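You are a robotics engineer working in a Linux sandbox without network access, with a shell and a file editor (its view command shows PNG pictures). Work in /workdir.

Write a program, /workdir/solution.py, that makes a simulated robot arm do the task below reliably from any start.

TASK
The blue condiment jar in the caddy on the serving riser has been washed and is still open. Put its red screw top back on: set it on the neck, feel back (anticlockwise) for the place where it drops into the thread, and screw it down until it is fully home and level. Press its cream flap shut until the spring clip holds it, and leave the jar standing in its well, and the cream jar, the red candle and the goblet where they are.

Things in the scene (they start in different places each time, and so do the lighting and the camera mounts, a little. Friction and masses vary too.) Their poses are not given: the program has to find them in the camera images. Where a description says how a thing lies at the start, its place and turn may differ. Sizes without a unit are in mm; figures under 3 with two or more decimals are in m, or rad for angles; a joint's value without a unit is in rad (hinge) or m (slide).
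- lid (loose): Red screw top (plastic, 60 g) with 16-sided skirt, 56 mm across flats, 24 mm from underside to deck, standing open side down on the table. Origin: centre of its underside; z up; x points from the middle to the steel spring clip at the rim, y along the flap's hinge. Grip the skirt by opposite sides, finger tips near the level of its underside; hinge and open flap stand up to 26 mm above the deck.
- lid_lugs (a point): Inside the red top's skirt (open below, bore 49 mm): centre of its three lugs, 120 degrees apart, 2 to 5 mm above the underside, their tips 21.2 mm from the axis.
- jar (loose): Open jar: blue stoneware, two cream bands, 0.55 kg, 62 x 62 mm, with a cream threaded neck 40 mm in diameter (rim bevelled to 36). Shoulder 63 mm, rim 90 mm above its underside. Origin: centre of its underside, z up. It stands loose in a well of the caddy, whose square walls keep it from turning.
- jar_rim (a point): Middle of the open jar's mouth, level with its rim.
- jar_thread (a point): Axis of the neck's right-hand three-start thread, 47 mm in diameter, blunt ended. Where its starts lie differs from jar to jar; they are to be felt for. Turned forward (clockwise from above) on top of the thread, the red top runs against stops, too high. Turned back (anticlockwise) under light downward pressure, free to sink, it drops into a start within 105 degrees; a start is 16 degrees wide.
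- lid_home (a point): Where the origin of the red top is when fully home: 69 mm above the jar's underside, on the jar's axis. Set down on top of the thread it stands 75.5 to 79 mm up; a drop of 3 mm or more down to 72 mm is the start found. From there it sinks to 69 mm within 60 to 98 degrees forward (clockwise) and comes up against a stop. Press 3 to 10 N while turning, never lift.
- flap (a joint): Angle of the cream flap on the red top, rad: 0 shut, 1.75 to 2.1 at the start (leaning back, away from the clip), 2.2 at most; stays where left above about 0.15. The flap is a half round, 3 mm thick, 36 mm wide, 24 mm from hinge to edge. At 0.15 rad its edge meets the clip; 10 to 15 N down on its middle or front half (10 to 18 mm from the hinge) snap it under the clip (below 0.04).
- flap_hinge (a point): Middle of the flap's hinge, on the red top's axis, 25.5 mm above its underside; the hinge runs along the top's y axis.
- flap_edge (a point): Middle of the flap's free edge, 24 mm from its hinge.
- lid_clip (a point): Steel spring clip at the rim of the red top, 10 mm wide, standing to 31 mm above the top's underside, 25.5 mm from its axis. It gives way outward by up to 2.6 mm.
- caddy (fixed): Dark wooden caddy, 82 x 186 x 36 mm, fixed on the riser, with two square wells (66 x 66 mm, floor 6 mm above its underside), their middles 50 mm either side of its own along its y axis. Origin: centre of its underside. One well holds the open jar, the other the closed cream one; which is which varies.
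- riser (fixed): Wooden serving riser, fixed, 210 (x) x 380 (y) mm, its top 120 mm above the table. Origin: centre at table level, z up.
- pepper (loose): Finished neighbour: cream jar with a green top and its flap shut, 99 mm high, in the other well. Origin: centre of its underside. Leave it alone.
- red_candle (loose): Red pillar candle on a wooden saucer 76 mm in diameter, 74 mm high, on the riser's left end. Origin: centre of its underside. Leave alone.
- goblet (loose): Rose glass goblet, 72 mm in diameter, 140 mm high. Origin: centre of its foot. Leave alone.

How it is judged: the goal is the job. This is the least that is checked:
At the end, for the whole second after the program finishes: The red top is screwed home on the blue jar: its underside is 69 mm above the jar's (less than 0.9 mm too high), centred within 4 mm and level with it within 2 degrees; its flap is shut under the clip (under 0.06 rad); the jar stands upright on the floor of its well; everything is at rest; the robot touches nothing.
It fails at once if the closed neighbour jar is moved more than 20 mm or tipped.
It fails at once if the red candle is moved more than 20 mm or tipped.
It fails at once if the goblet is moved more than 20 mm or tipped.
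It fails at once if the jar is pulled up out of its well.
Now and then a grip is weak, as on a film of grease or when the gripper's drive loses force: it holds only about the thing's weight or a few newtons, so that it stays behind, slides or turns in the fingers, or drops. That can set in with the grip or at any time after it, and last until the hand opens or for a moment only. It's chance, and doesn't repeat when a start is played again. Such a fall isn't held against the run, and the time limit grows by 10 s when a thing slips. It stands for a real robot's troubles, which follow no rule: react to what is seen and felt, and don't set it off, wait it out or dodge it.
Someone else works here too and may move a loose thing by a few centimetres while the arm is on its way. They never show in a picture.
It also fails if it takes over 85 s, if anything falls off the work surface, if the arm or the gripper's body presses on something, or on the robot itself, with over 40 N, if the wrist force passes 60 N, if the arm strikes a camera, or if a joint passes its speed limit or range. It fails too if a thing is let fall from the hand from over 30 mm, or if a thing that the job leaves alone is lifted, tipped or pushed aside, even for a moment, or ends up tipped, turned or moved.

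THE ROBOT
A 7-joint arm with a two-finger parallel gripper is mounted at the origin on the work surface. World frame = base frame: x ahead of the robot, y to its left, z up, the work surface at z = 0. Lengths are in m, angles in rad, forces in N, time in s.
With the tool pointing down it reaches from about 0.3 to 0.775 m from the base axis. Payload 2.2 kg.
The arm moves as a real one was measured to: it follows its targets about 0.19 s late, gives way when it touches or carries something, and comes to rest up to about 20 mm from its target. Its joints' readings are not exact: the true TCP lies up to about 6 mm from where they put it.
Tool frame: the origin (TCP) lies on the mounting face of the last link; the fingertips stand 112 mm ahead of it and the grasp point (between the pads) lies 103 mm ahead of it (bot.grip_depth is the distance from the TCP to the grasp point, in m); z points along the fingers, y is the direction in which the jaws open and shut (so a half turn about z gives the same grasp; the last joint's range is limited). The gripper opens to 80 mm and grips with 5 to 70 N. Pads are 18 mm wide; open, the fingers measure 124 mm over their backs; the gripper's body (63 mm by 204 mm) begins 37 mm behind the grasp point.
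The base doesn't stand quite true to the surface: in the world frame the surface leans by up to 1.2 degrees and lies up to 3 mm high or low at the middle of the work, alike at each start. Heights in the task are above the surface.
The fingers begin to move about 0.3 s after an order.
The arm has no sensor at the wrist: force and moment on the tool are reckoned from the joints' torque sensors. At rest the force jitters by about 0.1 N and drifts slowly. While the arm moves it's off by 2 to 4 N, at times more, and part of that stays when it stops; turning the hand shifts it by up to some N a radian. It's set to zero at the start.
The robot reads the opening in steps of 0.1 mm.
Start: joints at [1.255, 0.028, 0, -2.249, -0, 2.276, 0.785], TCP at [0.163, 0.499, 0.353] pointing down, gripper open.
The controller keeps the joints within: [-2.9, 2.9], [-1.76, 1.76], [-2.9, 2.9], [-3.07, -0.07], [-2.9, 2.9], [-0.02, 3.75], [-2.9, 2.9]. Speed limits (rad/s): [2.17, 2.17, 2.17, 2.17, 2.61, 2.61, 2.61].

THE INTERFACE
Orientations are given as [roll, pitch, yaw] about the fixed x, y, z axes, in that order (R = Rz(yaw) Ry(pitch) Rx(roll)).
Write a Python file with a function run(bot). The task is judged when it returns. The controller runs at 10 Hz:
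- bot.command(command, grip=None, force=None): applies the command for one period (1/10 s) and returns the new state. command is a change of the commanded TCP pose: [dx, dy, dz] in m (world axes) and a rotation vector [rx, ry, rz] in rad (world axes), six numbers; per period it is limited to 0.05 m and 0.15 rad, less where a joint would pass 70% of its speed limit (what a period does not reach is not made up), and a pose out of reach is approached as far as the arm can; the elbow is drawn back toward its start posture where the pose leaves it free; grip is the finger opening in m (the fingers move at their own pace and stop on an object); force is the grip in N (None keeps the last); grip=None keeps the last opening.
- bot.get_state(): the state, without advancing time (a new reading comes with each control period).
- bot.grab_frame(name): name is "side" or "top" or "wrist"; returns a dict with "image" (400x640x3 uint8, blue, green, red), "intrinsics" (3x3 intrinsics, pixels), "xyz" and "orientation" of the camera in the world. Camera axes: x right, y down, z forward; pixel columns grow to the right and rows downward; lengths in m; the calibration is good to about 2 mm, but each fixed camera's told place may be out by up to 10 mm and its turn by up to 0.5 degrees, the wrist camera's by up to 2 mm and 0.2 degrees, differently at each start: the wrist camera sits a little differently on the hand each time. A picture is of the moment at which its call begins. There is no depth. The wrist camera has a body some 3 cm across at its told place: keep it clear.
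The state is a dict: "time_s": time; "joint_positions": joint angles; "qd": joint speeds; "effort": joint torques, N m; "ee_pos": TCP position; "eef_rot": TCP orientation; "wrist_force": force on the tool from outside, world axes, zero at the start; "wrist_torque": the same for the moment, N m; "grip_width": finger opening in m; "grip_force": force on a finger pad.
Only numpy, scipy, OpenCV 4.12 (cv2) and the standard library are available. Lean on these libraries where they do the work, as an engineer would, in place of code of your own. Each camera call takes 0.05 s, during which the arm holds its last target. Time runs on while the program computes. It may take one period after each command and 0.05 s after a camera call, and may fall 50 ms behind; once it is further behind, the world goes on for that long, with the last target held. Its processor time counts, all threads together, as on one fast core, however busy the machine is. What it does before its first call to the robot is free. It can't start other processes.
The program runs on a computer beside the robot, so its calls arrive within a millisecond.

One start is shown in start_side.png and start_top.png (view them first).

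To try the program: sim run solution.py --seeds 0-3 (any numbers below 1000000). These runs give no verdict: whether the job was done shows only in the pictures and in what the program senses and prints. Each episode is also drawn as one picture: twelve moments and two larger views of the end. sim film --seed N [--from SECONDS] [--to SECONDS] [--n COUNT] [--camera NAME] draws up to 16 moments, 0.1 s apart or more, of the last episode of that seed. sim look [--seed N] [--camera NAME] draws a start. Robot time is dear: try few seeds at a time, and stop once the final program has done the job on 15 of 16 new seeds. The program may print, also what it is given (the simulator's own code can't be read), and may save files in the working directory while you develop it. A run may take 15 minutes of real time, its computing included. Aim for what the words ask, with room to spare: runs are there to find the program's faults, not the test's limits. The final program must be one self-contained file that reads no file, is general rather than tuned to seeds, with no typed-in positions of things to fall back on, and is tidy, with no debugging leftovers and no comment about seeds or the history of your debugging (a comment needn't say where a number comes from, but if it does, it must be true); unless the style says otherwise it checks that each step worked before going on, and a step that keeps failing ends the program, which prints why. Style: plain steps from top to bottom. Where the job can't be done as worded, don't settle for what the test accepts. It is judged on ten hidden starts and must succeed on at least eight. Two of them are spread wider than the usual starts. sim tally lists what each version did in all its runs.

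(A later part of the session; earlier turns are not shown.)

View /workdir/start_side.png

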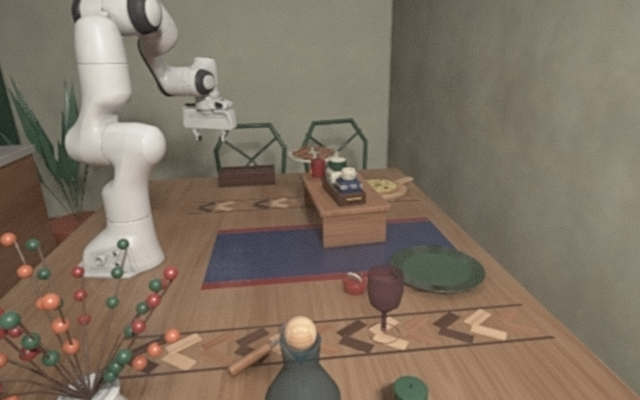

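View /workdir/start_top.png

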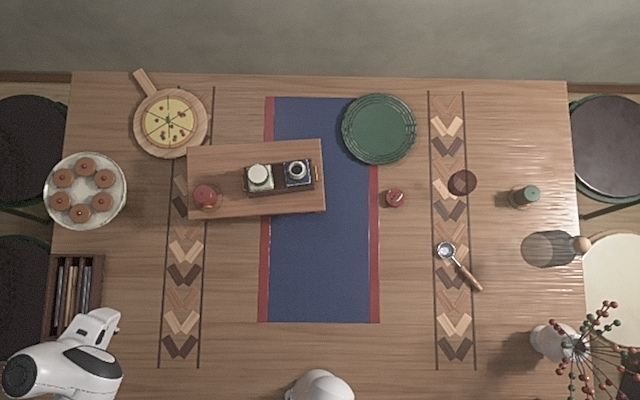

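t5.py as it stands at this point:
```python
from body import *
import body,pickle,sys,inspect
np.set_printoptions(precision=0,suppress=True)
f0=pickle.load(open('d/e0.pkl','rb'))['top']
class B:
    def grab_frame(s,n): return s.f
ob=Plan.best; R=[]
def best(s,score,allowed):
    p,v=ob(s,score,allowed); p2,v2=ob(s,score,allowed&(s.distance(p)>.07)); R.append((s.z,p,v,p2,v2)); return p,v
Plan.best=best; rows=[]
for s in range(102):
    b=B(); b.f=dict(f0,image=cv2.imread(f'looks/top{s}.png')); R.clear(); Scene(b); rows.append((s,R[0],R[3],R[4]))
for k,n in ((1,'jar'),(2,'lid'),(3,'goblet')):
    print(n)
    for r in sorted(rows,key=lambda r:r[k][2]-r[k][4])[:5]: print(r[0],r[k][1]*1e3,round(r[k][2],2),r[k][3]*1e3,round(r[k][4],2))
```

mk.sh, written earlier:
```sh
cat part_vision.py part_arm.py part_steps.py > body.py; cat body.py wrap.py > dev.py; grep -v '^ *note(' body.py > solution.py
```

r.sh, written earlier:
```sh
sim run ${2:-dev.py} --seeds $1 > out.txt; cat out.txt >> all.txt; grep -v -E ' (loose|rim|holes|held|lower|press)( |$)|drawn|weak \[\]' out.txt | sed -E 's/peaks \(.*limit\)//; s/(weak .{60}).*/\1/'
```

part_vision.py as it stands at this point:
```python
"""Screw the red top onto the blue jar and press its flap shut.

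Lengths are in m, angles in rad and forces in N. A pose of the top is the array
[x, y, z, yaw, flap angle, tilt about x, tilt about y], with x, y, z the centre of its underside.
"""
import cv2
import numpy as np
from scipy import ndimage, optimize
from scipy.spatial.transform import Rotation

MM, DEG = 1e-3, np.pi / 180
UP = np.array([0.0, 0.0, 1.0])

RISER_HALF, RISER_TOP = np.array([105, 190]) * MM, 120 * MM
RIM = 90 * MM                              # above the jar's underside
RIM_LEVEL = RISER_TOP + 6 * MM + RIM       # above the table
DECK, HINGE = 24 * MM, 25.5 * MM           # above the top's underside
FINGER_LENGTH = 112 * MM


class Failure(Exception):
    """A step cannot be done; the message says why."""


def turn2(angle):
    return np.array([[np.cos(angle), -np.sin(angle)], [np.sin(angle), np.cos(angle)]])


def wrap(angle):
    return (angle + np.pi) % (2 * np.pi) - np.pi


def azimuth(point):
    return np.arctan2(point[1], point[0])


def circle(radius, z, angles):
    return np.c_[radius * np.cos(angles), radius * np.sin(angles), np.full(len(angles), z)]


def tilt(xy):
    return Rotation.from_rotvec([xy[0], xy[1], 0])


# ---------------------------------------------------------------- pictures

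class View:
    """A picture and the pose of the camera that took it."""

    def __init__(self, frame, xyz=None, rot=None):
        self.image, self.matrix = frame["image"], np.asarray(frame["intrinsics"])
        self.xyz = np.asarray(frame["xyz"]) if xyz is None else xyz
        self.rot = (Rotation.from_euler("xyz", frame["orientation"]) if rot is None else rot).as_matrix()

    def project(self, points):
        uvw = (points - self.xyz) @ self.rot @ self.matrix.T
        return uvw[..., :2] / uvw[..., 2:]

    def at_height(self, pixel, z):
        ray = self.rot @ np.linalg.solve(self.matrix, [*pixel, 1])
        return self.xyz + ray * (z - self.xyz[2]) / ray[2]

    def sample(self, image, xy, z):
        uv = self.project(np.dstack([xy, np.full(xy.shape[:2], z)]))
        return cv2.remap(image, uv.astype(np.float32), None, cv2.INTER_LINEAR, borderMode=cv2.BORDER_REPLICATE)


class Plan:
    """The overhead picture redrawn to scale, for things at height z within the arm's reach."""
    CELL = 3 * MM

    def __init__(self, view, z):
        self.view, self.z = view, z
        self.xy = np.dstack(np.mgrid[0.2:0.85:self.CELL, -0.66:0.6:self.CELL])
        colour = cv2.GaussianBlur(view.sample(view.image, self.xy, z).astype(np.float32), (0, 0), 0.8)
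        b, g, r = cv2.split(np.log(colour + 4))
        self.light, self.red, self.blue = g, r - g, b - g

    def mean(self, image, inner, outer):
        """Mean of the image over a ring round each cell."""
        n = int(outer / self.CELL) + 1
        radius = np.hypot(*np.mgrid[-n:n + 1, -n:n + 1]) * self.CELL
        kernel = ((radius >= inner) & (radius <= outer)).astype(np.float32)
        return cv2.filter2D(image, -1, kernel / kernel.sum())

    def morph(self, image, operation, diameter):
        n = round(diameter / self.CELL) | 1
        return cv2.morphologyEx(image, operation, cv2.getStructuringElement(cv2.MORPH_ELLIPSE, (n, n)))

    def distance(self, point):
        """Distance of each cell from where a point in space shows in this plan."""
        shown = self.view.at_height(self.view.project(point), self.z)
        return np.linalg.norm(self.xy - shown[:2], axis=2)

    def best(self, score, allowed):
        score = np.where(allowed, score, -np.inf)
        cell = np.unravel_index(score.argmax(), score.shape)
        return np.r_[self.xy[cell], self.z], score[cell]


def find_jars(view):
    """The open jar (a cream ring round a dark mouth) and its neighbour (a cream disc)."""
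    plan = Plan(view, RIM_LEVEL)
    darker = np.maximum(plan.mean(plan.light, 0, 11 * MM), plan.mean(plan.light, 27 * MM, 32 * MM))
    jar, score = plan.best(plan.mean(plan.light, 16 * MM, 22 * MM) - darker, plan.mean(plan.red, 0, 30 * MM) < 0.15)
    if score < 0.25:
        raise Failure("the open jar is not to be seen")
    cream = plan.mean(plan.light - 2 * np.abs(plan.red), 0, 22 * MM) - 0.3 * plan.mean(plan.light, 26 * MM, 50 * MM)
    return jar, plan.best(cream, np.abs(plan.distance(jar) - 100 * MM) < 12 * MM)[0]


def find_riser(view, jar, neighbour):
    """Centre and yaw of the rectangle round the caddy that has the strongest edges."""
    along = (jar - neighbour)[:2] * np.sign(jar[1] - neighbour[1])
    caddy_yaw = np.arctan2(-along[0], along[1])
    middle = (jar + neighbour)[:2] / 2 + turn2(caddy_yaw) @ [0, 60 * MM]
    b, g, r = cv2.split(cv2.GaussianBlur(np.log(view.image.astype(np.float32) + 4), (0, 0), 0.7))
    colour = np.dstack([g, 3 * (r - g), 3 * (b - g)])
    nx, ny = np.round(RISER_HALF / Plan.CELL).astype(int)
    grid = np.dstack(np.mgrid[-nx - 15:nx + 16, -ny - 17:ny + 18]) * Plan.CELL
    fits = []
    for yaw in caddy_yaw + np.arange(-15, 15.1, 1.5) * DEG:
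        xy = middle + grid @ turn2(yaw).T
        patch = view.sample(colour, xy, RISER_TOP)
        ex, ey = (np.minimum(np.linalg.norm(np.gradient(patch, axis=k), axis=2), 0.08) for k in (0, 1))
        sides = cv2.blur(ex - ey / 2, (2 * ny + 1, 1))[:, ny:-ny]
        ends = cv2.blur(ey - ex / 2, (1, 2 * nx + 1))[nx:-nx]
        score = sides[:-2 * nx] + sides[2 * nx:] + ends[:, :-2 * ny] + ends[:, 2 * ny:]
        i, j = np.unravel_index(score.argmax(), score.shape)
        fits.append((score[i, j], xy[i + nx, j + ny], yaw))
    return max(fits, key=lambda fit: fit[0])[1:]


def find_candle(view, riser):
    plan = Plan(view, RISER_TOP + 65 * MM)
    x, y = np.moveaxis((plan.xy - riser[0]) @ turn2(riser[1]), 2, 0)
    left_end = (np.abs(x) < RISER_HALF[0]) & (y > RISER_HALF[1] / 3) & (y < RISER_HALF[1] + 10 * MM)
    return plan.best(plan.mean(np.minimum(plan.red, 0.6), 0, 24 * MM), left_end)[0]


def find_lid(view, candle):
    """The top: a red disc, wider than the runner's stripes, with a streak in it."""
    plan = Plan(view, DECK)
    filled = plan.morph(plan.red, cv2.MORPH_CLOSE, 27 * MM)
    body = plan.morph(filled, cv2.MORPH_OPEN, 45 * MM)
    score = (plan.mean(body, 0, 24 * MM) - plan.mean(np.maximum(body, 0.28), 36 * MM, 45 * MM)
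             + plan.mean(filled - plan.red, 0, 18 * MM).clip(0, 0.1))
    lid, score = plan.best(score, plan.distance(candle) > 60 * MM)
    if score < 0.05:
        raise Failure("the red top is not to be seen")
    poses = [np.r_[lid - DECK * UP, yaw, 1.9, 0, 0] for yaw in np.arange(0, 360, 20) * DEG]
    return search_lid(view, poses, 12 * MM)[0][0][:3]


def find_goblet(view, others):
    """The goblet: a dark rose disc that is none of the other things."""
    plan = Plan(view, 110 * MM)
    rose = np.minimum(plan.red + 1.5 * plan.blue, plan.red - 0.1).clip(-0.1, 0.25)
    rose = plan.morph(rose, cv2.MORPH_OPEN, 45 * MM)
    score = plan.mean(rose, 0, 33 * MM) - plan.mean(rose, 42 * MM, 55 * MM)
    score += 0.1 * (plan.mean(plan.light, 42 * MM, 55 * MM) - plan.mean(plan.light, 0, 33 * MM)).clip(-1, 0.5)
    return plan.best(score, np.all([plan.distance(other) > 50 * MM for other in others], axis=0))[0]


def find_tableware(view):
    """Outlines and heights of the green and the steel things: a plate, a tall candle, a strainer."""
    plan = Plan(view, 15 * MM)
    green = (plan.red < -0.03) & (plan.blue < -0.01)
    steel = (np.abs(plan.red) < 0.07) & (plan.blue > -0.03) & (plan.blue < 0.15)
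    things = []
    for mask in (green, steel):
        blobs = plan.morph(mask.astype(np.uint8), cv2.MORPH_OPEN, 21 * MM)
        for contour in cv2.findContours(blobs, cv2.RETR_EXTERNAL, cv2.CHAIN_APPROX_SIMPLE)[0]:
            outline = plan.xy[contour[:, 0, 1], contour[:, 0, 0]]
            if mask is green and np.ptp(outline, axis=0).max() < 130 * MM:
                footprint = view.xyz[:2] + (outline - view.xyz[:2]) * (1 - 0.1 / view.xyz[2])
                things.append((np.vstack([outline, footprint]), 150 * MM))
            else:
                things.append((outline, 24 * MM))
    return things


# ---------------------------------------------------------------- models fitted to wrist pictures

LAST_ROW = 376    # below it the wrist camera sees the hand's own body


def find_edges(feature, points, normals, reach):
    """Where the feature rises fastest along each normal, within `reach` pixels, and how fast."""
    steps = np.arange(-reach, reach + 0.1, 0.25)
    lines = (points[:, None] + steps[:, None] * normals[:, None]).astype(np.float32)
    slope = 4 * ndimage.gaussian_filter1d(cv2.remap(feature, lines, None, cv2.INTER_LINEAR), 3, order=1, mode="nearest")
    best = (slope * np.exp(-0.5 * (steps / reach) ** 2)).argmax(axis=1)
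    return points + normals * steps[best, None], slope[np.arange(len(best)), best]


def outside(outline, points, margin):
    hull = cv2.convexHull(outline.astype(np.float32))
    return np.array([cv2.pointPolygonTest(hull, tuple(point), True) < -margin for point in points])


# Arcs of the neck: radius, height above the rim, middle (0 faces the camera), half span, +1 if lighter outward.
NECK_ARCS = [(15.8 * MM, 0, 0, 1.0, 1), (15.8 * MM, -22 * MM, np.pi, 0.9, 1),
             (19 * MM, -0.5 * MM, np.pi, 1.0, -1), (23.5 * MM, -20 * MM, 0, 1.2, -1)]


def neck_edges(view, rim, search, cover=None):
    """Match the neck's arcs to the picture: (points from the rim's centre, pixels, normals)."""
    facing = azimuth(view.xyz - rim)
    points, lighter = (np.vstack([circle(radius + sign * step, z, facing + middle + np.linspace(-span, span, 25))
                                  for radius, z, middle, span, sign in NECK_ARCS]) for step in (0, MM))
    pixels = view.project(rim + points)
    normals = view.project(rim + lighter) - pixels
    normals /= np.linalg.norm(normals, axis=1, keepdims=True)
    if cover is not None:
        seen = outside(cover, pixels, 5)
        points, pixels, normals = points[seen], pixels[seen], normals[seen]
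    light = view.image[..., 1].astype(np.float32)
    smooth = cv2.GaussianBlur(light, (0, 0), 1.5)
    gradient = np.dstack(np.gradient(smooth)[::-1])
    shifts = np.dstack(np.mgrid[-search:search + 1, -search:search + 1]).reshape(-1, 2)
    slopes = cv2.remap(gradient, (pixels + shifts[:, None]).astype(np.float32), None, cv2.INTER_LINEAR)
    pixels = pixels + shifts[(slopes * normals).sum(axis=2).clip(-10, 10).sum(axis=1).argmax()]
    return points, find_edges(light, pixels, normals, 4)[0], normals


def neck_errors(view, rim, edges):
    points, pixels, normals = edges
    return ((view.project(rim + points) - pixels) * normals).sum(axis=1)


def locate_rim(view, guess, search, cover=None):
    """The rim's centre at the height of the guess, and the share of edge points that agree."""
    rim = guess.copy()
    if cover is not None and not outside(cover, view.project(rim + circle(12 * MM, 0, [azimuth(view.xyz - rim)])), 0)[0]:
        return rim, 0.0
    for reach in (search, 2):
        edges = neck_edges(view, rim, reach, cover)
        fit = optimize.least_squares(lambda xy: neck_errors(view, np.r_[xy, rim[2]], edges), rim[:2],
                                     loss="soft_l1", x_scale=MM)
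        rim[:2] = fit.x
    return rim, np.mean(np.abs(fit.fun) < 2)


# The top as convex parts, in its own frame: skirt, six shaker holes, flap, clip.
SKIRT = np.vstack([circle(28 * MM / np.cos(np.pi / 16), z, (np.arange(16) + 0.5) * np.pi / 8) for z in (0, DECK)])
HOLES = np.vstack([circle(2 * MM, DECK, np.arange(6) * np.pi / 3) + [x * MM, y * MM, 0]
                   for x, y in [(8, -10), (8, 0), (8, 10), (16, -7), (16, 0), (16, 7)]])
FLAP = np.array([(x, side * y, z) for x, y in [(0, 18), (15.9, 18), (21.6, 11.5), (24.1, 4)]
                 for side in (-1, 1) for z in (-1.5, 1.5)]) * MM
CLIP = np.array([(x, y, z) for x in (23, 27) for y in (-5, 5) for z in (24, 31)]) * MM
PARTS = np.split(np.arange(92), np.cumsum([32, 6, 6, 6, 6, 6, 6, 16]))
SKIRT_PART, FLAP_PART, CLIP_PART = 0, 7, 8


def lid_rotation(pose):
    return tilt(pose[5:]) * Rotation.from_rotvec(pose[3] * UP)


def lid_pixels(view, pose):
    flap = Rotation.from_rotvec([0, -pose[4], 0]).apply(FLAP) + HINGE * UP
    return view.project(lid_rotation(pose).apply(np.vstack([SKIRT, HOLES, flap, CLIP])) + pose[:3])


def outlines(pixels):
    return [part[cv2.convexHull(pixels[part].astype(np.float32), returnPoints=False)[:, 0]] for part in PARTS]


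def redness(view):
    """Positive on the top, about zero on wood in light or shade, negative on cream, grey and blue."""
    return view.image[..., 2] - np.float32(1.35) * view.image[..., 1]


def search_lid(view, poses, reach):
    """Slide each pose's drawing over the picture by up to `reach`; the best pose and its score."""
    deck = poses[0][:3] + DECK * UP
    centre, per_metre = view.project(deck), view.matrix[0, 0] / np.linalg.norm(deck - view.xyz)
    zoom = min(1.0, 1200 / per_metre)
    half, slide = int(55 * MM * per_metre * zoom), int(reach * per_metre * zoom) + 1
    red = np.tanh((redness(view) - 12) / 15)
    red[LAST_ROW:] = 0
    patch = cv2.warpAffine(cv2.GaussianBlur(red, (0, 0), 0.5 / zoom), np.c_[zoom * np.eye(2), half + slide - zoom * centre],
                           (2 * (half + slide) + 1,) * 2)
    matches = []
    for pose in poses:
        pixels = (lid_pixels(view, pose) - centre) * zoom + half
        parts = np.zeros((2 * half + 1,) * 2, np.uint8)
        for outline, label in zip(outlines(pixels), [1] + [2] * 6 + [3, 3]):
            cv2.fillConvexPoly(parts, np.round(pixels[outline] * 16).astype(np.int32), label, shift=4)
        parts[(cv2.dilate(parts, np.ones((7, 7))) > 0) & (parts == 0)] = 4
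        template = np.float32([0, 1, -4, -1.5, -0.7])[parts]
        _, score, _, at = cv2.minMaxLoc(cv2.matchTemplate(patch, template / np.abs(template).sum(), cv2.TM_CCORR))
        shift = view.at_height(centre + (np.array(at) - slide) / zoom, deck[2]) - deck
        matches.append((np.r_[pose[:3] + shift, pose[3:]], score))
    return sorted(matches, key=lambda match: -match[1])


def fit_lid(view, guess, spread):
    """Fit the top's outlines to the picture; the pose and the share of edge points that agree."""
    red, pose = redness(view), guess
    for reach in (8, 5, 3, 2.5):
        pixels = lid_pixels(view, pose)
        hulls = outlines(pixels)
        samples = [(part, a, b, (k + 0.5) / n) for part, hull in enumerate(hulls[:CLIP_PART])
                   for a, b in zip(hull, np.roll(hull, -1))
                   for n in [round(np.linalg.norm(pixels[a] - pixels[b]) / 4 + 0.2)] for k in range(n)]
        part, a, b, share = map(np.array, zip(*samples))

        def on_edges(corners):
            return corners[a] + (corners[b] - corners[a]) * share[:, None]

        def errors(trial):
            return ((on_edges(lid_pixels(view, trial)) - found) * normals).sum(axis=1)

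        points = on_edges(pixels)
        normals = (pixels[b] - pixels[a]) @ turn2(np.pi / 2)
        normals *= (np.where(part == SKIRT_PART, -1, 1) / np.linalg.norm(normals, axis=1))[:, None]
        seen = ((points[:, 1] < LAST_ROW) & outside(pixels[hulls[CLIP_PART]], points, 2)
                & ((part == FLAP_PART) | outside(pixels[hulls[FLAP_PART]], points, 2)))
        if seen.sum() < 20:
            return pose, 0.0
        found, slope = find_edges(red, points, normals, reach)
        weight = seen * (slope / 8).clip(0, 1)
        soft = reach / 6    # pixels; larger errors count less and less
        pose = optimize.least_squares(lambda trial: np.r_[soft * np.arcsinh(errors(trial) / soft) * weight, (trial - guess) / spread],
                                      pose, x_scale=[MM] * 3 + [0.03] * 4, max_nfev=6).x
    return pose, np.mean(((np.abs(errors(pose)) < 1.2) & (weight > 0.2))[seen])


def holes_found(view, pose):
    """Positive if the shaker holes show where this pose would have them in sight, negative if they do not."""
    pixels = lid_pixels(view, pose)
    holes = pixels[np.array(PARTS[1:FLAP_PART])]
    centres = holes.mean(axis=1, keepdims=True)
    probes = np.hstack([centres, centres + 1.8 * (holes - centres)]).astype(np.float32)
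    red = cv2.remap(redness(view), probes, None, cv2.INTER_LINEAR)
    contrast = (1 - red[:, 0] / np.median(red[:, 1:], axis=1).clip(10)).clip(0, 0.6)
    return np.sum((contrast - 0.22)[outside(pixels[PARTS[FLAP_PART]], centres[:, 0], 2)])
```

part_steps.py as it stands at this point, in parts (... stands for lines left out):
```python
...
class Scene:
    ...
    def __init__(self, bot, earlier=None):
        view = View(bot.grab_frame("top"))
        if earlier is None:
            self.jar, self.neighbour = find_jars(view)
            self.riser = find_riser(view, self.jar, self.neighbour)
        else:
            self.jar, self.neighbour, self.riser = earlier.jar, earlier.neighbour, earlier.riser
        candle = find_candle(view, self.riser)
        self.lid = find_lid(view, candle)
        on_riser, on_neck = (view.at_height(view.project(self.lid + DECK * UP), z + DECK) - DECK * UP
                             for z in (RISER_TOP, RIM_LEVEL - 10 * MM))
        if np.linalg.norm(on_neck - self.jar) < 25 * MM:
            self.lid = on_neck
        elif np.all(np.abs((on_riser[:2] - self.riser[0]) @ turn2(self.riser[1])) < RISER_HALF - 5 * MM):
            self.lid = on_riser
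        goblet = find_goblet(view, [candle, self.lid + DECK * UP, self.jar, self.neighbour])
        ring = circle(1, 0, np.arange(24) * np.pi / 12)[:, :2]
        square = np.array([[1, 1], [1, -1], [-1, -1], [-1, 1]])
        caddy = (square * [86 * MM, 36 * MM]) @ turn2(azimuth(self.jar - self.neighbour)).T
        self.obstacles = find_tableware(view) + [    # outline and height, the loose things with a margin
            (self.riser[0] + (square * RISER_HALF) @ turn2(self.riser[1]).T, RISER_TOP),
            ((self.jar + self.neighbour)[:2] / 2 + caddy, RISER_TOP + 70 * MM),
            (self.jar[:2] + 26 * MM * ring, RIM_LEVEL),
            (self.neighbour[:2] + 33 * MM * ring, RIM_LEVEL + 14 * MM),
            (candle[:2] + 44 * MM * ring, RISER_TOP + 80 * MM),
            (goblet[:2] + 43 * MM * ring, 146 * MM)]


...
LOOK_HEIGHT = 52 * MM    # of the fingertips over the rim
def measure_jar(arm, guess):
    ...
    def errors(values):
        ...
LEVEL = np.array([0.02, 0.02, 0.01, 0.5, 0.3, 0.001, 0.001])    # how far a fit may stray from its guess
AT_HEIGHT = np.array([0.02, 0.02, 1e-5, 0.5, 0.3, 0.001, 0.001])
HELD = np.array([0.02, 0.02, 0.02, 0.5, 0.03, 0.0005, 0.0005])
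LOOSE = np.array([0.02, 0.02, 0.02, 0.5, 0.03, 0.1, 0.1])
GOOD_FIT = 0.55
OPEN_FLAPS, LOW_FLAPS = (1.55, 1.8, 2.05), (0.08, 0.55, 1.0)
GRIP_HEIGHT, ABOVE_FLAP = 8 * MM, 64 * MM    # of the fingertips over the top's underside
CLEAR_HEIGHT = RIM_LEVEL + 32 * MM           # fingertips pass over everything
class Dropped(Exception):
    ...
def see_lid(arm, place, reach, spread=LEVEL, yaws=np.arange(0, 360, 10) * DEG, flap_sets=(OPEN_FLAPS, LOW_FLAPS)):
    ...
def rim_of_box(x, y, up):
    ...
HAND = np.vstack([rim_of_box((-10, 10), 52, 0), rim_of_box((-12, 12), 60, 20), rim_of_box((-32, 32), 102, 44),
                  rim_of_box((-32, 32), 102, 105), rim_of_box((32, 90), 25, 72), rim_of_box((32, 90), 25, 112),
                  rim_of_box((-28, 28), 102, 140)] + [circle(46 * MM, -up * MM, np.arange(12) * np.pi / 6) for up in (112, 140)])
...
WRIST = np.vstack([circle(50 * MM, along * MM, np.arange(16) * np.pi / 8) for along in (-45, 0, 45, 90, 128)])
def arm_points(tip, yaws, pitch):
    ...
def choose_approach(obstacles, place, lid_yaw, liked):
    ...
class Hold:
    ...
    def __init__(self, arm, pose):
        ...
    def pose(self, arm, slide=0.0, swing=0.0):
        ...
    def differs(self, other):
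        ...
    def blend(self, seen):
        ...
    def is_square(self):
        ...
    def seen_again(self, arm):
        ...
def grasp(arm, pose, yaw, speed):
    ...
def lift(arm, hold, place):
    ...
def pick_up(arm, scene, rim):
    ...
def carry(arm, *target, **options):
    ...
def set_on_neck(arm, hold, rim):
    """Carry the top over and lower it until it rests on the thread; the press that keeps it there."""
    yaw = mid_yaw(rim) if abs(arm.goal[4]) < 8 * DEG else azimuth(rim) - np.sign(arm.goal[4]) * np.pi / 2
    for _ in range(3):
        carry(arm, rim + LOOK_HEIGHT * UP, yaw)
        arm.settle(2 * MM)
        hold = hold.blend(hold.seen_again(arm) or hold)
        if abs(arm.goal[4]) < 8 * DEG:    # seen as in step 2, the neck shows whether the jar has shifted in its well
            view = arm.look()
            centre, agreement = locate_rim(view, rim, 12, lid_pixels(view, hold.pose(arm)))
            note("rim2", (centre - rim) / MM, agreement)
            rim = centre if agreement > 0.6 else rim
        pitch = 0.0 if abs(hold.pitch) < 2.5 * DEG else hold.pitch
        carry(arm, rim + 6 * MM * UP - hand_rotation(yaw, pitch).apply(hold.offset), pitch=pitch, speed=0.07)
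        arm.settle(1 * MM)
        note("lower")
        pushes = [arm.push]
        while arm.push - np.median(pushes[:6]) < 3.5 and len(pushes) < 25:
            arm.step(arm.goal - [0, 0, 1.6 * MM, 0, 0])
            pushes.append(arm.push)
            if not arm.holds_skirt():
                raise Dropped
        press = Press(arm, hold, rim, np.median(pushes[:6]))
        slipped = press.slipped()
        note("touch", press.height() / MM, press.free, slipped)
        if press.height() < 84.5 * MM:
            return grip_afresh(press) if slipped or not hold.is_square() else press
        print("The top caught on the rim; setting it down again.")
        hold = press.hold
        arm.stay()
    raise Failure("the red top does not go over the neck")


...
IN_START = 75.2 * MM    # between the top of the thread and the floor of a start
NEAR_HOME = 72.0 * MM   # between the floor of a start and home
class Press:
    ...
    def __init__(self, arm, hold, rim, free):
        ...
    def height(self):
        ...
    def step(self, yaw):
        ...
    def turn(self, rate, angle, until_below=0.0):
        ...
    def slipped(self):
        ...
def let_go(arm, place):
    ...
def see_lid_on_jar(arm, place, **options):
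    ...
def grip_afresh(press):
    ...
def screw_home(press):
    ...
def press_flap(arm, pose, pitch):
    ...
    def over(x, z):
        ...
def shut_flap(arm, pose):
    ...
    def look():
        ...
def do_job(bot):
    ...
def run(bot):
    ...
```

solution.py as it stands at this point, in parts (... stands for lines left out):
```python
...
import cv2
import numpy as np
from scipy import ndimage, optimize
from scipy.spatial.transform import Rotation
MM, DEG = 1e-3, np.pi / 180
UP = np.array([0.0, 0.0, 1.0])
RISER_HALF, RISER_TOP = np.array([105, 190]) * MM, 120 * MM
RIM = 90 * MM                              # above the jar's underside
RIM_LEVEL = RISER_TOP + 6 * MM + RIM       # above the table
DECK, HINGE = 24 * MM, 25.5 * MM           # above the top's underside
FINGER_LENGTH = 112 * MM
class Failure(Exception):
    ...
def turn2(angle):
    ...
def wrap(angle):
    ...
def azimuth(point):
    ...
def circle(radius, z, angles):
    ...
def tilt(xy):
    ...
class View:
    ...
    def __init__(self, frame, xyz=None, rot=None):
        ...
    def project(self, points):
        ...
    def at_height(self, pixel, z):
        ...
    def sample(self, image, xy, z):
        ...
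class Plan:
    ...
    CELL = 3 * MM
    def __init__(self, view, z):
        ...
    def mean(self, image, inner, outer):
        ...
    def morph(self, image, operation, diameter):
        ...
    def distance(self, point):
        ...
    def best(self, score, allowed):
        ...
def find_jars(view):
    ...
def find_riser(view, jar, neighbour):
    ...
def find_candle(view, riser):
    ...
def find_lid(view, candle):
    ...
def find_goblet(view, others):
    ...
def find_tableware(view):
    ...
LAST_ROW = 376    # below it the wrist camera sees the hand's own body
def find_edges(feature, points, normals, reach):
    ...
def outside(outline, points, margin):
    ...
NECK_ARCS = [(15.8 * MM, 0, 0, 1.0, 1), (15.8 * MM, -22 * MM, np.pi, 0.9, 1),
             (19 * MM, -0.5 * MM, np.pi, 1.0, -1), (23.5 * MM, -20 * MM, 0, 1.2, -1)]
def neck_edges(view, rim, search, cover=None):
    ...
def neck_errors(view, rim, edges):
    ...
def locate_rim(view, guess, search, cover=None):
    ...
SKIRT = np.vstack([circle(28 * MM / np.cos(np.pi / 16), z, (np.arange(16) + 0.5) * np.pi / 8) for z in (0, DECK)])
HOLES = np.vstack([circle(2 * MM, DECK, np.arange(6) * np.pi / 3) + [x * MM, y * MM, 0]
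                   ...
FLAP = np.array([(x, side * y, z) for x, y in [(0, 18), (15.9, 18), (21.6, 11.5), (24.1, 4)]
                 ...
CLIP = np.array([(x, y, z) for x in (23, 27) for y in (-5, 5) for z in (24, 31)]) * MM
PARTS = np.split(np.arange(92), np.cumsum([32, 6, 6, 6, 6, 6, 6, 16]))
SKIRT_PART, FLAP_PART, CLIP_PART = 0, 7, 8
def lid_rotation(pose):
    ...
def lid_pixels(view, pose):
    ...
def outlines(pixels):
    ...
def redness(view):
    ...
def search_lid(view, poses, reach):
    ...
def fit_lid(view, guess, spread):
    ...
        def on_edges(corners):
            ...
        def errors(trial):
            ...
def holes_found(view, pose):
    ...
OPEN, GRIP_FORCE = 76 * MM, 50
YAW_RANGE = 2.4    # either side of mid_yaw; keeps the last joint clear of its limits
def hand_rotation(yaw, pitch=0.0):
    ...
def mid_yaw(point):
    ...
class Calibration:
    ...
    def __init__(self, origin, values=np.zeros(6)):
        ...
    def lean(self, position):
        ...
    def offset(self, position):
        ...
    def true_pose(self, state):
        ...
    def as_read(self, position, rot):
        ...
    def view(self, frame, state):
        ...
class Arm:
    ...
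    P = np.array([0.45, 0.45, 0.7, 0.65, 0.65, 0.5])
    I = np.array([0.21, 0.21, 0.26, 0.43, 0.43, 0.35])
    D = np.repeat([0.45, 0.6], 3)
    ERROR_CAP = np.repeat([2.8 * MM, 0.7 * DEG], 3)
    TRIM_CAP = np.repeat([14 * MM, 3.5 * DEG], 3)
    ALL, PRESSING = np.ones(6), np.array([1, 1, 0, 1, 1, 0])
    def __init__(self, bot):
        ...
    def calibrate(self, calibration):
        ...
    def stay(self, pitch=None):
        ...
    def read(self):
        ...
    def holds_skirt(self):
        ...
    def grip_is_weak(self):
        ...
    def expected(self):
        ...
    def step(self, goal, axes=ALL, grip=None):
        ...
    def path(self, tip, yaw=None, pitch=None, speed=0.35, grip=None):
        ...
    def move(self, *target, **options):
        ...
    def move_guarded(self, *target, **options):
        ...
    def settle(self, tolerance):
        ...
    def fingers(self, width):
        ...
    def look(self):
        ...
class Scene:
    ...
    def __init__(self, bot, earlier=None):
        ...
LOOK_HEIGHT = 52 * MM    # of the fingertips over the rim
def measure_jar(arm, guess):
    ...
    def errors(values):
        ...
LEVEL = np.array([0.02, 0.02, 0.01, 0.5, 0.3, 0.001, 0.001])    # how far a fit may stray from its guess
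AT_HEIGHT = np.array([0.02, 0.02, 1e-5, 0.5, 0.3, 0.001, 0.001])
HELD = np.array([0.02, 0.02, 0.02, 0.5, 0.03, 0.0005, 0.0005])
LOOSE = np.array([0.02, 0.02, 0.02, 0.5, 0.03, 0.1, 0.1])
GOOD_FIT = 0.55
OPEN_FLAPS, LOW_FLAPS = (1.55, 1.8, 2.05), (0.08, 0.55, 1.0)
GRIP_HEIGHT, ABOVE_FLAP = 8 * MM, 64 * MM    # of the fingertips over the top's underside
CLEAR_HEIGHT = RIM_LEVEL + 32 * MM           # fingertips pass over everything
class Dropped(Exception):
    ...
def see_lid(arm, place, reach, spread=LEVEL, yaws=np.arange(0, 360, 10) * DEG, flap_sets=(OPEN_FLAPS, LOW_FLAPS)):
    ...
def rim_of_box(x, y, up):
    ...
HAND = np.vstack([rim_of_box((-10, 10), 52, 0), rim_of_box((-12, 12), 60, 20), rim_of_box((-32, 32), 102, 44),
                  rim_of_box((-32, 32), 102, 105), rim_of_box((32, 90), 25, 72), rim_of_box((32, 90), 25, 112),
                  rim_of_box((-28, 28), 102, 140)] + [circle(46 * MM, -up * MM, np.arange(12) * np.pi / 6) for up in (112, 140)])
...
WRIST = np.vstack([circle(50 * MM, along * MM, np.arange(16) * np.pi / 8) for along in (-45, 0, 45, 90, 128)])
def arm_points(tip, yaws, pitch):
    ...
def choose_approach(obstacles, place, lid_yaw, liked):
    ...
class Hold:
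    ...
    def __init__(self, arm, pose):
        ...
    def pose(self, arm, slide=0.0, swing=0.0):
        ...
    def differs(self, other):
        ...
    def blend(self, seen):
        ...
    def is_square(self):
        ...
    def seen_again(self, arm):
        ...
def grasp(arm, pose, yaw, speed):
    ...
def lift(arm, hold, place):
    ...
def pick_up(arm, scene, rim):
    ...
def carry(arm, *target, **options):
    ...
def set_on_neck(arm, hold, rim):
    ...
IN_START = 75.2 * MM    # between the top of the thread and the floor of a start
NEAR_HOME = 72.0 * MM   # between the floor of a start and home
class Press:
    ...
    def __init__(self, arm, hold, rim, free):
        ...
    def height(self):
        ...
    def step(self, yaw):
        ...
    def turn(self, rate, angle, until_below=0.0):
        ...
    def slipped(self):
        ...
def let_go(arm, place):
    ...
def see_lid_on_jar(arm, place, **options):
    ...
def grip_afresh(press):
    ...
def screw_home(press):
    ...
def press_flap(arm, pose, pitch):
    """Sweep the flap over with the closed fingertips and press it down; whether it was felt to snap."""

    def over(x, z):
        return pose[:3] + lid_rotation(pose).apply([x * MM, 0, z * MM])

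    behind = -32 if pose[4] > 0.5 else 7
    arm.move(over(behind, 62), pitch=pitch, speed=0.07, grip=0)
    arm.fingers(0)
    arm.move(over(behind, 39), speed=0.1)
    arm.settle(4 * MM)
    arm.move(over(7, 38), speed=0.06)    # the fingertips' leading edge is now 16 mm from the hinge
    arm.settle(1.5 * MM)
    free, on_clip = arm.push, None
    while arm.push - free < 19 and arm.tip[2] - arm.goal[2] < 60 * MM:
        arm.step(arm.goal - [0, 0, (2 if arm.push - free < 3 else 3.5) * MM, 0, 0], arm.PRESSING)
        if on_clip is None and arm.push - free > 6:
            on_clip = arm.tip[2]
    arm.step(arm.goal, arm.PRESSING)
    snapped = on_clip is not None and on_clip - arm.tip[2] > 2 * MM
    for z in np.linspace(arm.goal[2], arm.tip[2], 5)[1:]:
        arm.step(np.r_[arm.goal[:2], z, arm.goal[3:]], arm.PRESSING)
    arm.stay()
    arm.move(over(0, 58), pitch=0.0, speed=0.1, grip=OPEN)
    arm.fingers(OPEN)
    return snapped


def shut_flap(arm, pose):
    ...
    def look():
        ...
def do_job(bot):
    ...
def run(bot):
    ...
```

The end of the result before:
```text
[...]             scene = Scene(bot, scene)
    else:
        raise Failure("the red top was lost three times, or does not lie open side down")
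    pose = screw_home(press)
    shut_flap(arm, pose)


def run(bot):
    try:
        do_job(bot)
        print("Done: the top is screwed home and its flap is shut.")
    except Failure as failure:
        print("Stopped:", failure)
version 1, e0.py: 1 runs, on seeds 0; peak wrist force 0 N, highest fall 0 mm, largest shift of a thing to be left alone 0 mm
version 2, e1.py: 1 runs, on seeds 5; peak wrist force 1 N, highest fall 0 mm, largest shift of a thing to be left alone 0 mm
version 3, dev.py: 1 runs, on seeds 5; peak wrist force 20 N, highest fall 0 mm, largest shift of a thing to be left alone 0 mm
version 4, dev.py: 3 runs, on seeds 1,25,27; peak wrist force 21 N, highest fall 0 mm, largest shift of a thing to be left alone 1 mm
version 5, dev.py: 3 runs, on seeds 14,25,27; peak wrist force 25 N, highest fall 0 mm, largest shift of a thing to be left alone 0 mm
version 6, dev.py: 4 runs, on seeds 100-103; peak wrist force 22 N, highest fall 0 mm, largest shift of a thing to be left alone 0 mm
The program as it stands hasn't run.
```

```bash
cd /workdir && cat > t6.py <<'E'
from body import *
import body,pickle,sys
np.set_printoptions(precision=0,suppress=True,linewidth=200)
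f0=pickle.load(open('d/e0.pkl','rb'))['top']
class B:
    def grab_frame(s,n): return s.f
G=[];L=[]
for s in range(102):
    b=B(); b.f=dict(f0,image=cv2.imread(f'looks/top{s}.png')); sc=Scene(b); G.append(sc.obstacles[-1][0].mean(0)); L.append(sc.lid[:2])
G=np.array(G)*1e3;L=np.array(L)*1e3
print(np.percentile(G,[0,1,3,10,50,90,97,99,100],axis=0)); print(np.percentile(L,[0,1,3,10,50,90,97,99,100],axis=0)); print(np.sort(np.linalg.norm(G-L,axis=1)))
E
python3 t6.py; python3 t5.py
```

View /workdir/start_top.png

```text
[[ 287. -483.]
 [ 470. -459.]
 [ 533. -456.]
 [ 554. -441.]
 [ 587. -408.]
 [ 629. -369.]
 [ 647. -345.]
 [ 659. -283.]
 [ 665.  597.]]
[[ 320. -426.]
 [ 353. -411.]
 [ 356. -399.]
 [ 392. -366.]
 [ 470. -252.]
 [ 581. -171.]
 [ 617. -144.]
 [ 635. -117.]
 [ 647.  -90.]]
[ 89.  90.  90.  94.  99. 105. 106. 107. 113. 120. 124. 124. 127. 135. 136. 138. 138. 139. 144. 146. 149. 149. 153. 153. 159. 159. 165. 168. 175. 175. 177. 177. 180. 180. 183. 183. 184. 185. 186.
 188. 188. 189. 189. 191. 192. 193. 194. 195. 201. 204. 210. 210. 211. 217. 220. 221. 224. 225. 229. 232. 233. 236. 237. 238. 240. 242. 245. 246. 249. 250. 250. 250. 252. 253. 255. 255. 257. 257.
 259. 260. 260. 262. 265. 265. 266. 268. 268. 270. 271. 277. 280. 282. 284. 289. 295. 296. 302. 306. 313. 316. 322. 851.]
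jar
77 [686.   0. 216.] 0.61 [359. 561. 216.] 0.38
83 [671. -39. 216.] 0.56 [350. 564. 216.] 0.3
54 [542.   9. 216.] 0.64 [ 215. -660.  216.] 0.35
100 [641.  57. 216.] 0.61 [ 200. -660.  216.] 0.31
10 [590.  12. 216.] 0.69 [ 260. -660.  216.] 0.36
lid
66 [ 383. -399.   24.] 0.09 [ 650. -102.   24.] 0.02
24 [ 431. -324.   24.] 0.12 [ 608. -453.   24.] 0.04
41 [ 542. -261.   24.] 0.13 [464. 339.  24.] 0.03
48 [ 569. -423.   24.] 0.17 [ 569. -159.   24.] 0.06
57 [ 398. -330.   24.] 0.21 [ 629. -453.   24.] 0.09
goblet
85 [ 578. -393.  110.] 0.12 [263. 597. 110.] 0.12
79 [ 548. -399.  110.] 0.09 [293. 597. 110.] 0.08
45 [287. 597. 110.] 0.13 [ 614. -402.  110.] 0.12
23 [ 587. -402.  110.] 0.14 [317. 597. 110.] 0.13
51 [ 557. -408.  110.] 0.15 [ 560. -162.  110.] 0.12
```

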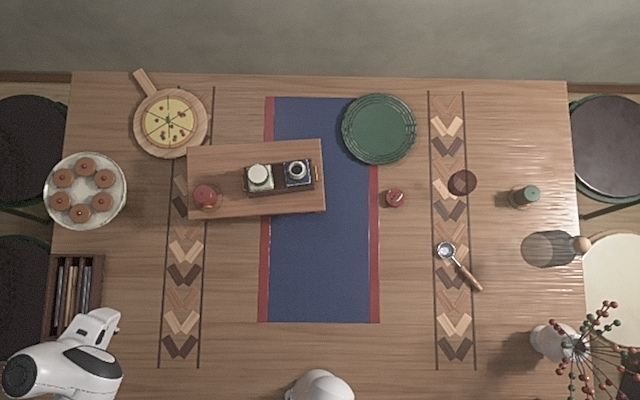

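```bash
cd /workdir && python3 - <<'E'
s=open('part_vision.py').read()
old=s[s.index('def find_goblet'):s.index('def find_tableware')]
new='''def find_goblet(view, lid, others):
    """The goblet, if it is near enough to the top to matter: a dark rose disc that is none of the other things."""
    plan = Plan(view, 110 * MM)
    rose = np.minimum(plan.red + 1.5 * plan.blue, plan.red - 0.1).clip(-0.1, 0.25)
    rose = plan.morph(rose, cv2.MORPH_OPEN, 45 * MM)
    score = plan.mean(rose, 0, 33 * MM) - plan.mean(rose, 42 * MM, 55 * MM)
    score += 0.15 * (plan.mean(plan.light, 42 * MM, 55 * MM) - plan.mean(plan.light, 0, 33 * MM)).clip(-1, 0.6)
    apart = np.all([plan.distance(other) > 50 * MM for other in [lid, *others]], axis=0)
    return plan.best(score, apart & (plan.distance(lid) < 450 * MM))[0]


'''
s=s.replace(old,new).replace('if score < 0.05:','if score < 0.03:')
open('part_vision.py','w').write(s)
s=open('part_steps.py').read()
s=s.replace("find_goblet(view, [candle, self.lid + DECK * UP, self.jar, self.neighbour])","find_goblet(view, self.lid + DECK * UP, [candle, self.jar, self.neighbour])")
open('part_steps.py','w').write(s)
E
sh mk.sh; python3 t5.py | tail -6; python3 t6.py | head -9
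```

```text
goblet
83 [ 590. -384.  110.] 0.12 [557. 123. 110.] 0.09
45 [ 611. -402.  110.] 0.16 [ 461. -168.  110.] 0.12
85 [ 581. -393.  110.] 0.15 [ 368. -153.  110.] 0.11
51 [ 560. -408.  110.] 0.19 [ 560. -162.  110.] 0.14
79 [ 548. -399.  110.] 0.11 [488. 105. 110.] 0.06
[[ 470. -483.]
 [ 515. -459.]
 [ 536. -456.]
 [ 554. -441.]
 [ 587. -408.]
 [ 629. -372.]
 [ 644. -357.]
 [ 656. -336.]
 [ 665. -282.]]
```

```bash
cd /workdir && sh r.sh 103,25,48,60
```

```text
seed 103: ran (54.32 s, 0.67 s of it while the program computed)
  : {'wrist_N': 21.51, 'joint_speed': 0.52}; upsets: ['lid was moved 18 mm at 11.6 s']
  printed:
     10.5 calib [564.02 -99.59 217.58] [ 0.42 -1.73  0.69 -0.16] [-0.63 -1.4 ] 0.95
     10.5 approach [-65.17  22.    12.81] upright room -13.0
     11.9 see [ 604.55 -251.62    1.58] [316.3   58.03] 0.53 0.81
     11.9 shift [  4.02 -18.59   1.58] error [ -1.52 -23.06]
     11.9 approach [ 88.89 -16.    21.67] upright room -18.83
     17.0 see [ 604.25 -255.29   -0.5 ] [136.85 119.82] 0.7 0.92
     19.1 grasp [ 603.9  -255.36    0.81] 137.37 0.91 0.97
     28.4 touch 78.74 -1.27 False
    Gripping the top afresh on the jar.
     32.4 see [565.22 -99.69 205.35] [128.   119.87] 0.71 0.96
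     34.1 grasp [565.83 -99.44 206.95] 129.4 0.83 0.95
     35.3 back 79.4
     36.3 dropped sunk 73.09 51.99 False
     40.7 forward stop 70.56 -46.56 False
     44.6 see [564.8  -99.18 198.14] [ 48.42 118.71] 0.69 0.97
     51.0 pressed [ 1.8   0.52 27.84] 3.43
     53.0 see [564.45 -99.7  198.14] [49.26  3.58] 0.74 0.83
     53.0 flap 3.58 True
    Done: the top is screwed home and its flap is shut.
    log d/r_57529.pkl
seed 25: ran (55.38 s, 0.82 s of it while the program computed)
  : {'wrist_N': 19.93, 'joint_speed': 0.51}
  printed:
     10.5 calib [553.48 -34.21 218.38] [ 0.01 -1.74  0.53  0.46] [-0.72  0.78] 0.94
     10.5 approach [ 78.92 -16.    -1.39] upright room -13.0
     14.1 see [ 551.92 -311.51    2.38] [232.8   71.48] 0.55 0.96
     14.1 shift [14.48 -1.21  2.38] error [ -1.83 -10.02]
     14.1 approach [ 78.05 -11.     3.23] upright room -13.0
     17.8 see [ 551.48 -313.34    0.74] [ 53.22 107.7 ] 0.68 0.98
     20.4 grasp [ 551.13 -314.55    0.1 ] 52.57 0.94 1.37
     30.2 touch 78.36 1.43 False
    Gripping the top afresh on the jar.
     33.5 see [555.03 -33.88 207.12] [ 62.39 105.25] 0.75 0.93
     35.3 grasp [554.91 -34.6  206.71] 63.04 0.87 1.26
     36.5 back 78.63
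     38.3 dropped sunk 73.0 79.05 False
     43.1 forward stop 70.5 -27.62 False
     45.7 see [554.53 -34.14 198.89] [  3.22 105.45] 0.7 0.89
     52.0 pressed [ 1.83 -0.27 27.38] 3.93
     54.0 see [554.33 -34.45 198.89] [5.16 1.84] 0.83 0.83
     54.0 flap 1.84 True
    Done: the top is screwed home and its flap is shut.
    log d/r_29778.pkl
seed 48: ran (47.42 s, 0.42 s of it while the program computed)
  : {'wrist_N': 16.28, 'joint_speed': 0.44}; upsets: ['lid was moved 16 mm at 12.4 s']
  printed:
     10.4 calib [605.18  64.49 217.81] [ 0.47 -2.01  0.26  0.1 ] [-3.42  0.76] 0.94
     10.4 approach [-43.64   0.    17.53] upright room 17.53
     12.9 see [ 586.01 -398.95    1.81] [226.54  62.06] 0.58 0.79
     12.9 shift [-2.82  7.49  1.81] error [16.71  1.64]
     12.9 approach [-42.76   0.    24.62] upright room 24.62
     14.6 see [ 585.35 -400.29   -0.01] [ 46.72 115.54] 0.68 0.99
     16.7 grasp [ 584.96 -400.61    0.44] 48.29 0.9 1.02
     22.6 rim2 [0.39 0.2  0.  ] 0.96
     26.1 touch 77.93 -0.88 False
     26.1 back 77.93
     29.4 dropped sunk 73.98 134.28 False
     34.4 forward stop 71.0 21.2 False
     38.3 see [606.17  64.63 198.81] [121.63 113.37] 0.7 0.82
     44.0 pressed [-1.42  0.24 28.8 ] 2.72
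     46.0 see [606.27  64.6  198.81] [121.7    1.89] 0.86 0.87
     46.0 flap 1.89 True
    Done: the top is screwed home and its flap is shut.
    log d/r_70314.pkl
seed 60: ran (57.07 s, 0.67 s of it while the program computed)
  : {'wrist_N': 21.33, 'joint_speed': 0.46}
  printed:
     10.6 calib [ 519.73 -122.64  216.97] [ 0.29 -1.68  0.9  -0.36] [-2.68 -1.76] 0.94
     10.6 approach [-77.46  22.    15.24] upright room -19.94
     12.1 see [ 557.83 -240.58    0.97] [373.48  70.75] 0.55 0.8
     12.1 shift [-4.27  3.36  0.97] error [-1.05 -3.87]
     12.1 approach [-77.84  22.    16.4 ] upright room -20.23
     16.5 see [ 555.59 -244.64    0.4 ] [194.29 108.66] 0.69 0.97
     19.0 grasp [ 555.49 -245.74    1.19] 192.37 0.85 1.28
     28.2 touch 81.31 -0.38 False
    Gripping the top afresh on the jar.
     33.4 see [ 519.77 -122.98  198.31] [168.71 106.99] 0.63 0.97
     35.3 grasp [ 519.98 -123.09  200.54] 168.21 0.79 2.22
     36.8 grasp [ 519.87 -123.1   200.33] 168.55 0.78 0.86
     38.0 back 73.69
     38.4 dropped sunk 73.68 33.72 False
     43.0 forward stop 71.03 -68.55 False
     47.7 see [ 520.2  -122.6   198.01] [ 74.08 108.15] 0.73 0.95
     53.3 pressed [ 0.3   0.98 28.32] 3.68
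     55.7 see [ 520.08 -122.7   198.01] [74.51  2.35] 0.62 0.86
     55.7 flap 2.35 True
    Done: the top is screwed home and its flap is shut.
    log d/r_53807.pkl
4 run
```

```bash
cd /workdir && python3 - <<'E'
s=open('dev.py').read()
a=s.replace('''        note("lower")
''','''        note("lower")
        if not _ONCE:
            _ONCE.append(1)
            for _k in range(4): arm.step(arm.goal - [0, 0, 1.6 * MM, 0, 0])
            arm.fingers(OPEN)
''')+'\n_ONCE=[]\n'
open('inj1.py','w').write(a)
b=s.replace("while arm.push - free < 19 and","_ONCE.append(1)\n    while arm.push - free < (5 if len(_ONCE)==1 else 19) and")+'\n_ONCE=[]\n'
open('inj2.py','w').write(b)
E
sh r.sh 104 inj1.py; sh r.sh 105 inj2.py
```

```text
seed 104: ran (80.79 s, 0.59 s of it while the program computed)
  : {'wrist_N': 22.61, 'joint_speed': 0.46}
  printed:
     10.3 calib [634.19 144.23 219.18] [ 0.77 -1.41  0.65  0.35] [-0.51 -0.11] 0.95
     10.3 approach [11.47  0.   25.  ] upright room 25.0
     13.1 see [ 474.14 -278.67    3.18] [243.91  60.27] 0.56 0.99
     13.1 shift [14.19 -2.77  3.18] error [ 1.97 -5.85]
     13.1 approach [19.05  0.   25.  ] upright room 25.0
     14.8 see [ 474.51 -279.11    2.34] [ 63.86 118.11] 0.63 0.95
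     16.5 grasp [ 473.76 -280.35    1.85] 65.61 0.86 1.87
    The grip on the top is failing; taking it again.
     21.4 see [ 471.19 -278.4     2.26] [ 63.23 118.42] 0.63 0.93
     23.4 grasp [ 470.56 -279.28    1.83] 64.87 0.89 1.16
     28.9 rim2 [0.58 0.61 0.  ] 1.0
    Lost the top; moving aside to look for it.
     35.8 approach [12.69  0.   -2.  ] upright room -2.0
     39.0 see [634.43 148.73 209.18] [102.1  116.52] 0.61 0.93
     39.0 shift [14.19 -2.77  3.18] error [0.68 0.11]
     39.0 approach [12.68  0.   -2.  ] upright room -2.0
     40.8 see [634.09 148.44 207.58] [101.65 115.56] 0.66 0.88
     43.4 grasp [635.25 148.63 209.49] 102.25 0.82 1.88
     47.0 rim2 [0.52 0.42 0.  ] 0.98
     50.1 touch 84.57 -0.95 False
    The top caught on the rim; setting it down again.
     51.1 rim2 [-0.08  0.03  0.  ] 1.0
     54.9 touch 76.07 1.0 False
     54.9 back 76.07
     56.3 dropped stop 77.03 79.39 True
    Gripping the top afresh on the jar.
     59.0 see [634.94 145.63 203.85] [154.76 117.73] 0.66 0.87
     60.7 grasp [634.83 145.07 203.13] 155.26 0.87 1.4
     61.9 back 74.17
     62.4 dropped sunk 74.18 64.65 False
     67.3 forward stop 71.3 -46.83 False
     71.3 see [634.89 145.47 200.48] [ 50.38 118.5 ] 0.71 0.95
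     77.4 pressed [ 1.88  0.92 26.56] 3.57
     79.4 see [634.59 145.03 200.48] [51.45  3.62] 0.74 0.85
     79.4 flap 3.62 True
    Done: the top is screwed home and its flap is shut.
    weak [(17.4, 2), (17.5, 2), (17.6, 2), (17.7, 2)]
    log d/r_87740.pkl
1 run
seed 105: ran (59.53 s, 0.82 s of it while the program computed)
  : {'wrist_N': 20.29, 'joint_speed': 0.45}; upsets: ['lid was moved 29 mm at 14.2 s']
  printed:
     10.7 calib [666.72 -37.87 217.32] [ 0.53 -1.28  1.   -0.16] [-1.81 -2.19] 0.95
     10.7 approach [-3.9  0.  25. ] upright room 25.0
     13.1 see [ 463.32 -310.33    1.32] [271.06  64.87] 0.61 0.81
     13.1 shift [ -4.28 -10.87   1.32] error [ 0.63 -5.36]
     13.1 approach [ 1.68  0.   25.  ] upright room 25.0
     15.3 see [ 484.88 -290.55    1.48] [ 91.73 113.93] 0.65 0.94
     16.6 see [ 484.96 -290.33    1.32] [ 91.19 116.21] 0.58 0.8
     16.6 shift [ -4.28 -10.87   1.32] error [21.63 20.  ]
     16.6 approach [ 0.58  0.   25.  ] upright room 25.0
     18.4 see [ 485.79 -291.74    1.25] [ 92.59 113.64] 0.69 0.92
     20.2 grasp [ 485.65 -292.33    2.73] 93.49 0.83 2.24
     22.5 grasp [ 485.41 -292.32    2.22] 93.97 0.83 1.73
     27.5 rim2 [0.42 0.34 0.  ] 0.94
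     32.5 touch 79.6 -1.5 False
     32.5 back 79.6
     35.2 dropped sunk 74.89 104.99 False
     40.4 forward stop 71.76 -9.81 False
     44.3 see [666.7  -36.92 199.08] [ 90.44 110.17] 0.71 0.87
     49.5 pressed [-1.3   0.58 30.19] -229.27
     51.5 see [666.76 -37.16 199.08] [92.3  16.04] 0.55 0.94
     51.5 flap 16.04 False
    The flap is not under its clip; pressing again.
     56.0 pressed [-0.44  0.54 26.87] 3.42
     58.1 see [667.15 -37.05 199.08] [92.2   2.57] 0.58 0.89
     58.1 flap 2.57 True
    Done: the top is screwed home and its flap is shut.
    log d/r_39952.pkl
1 run
```

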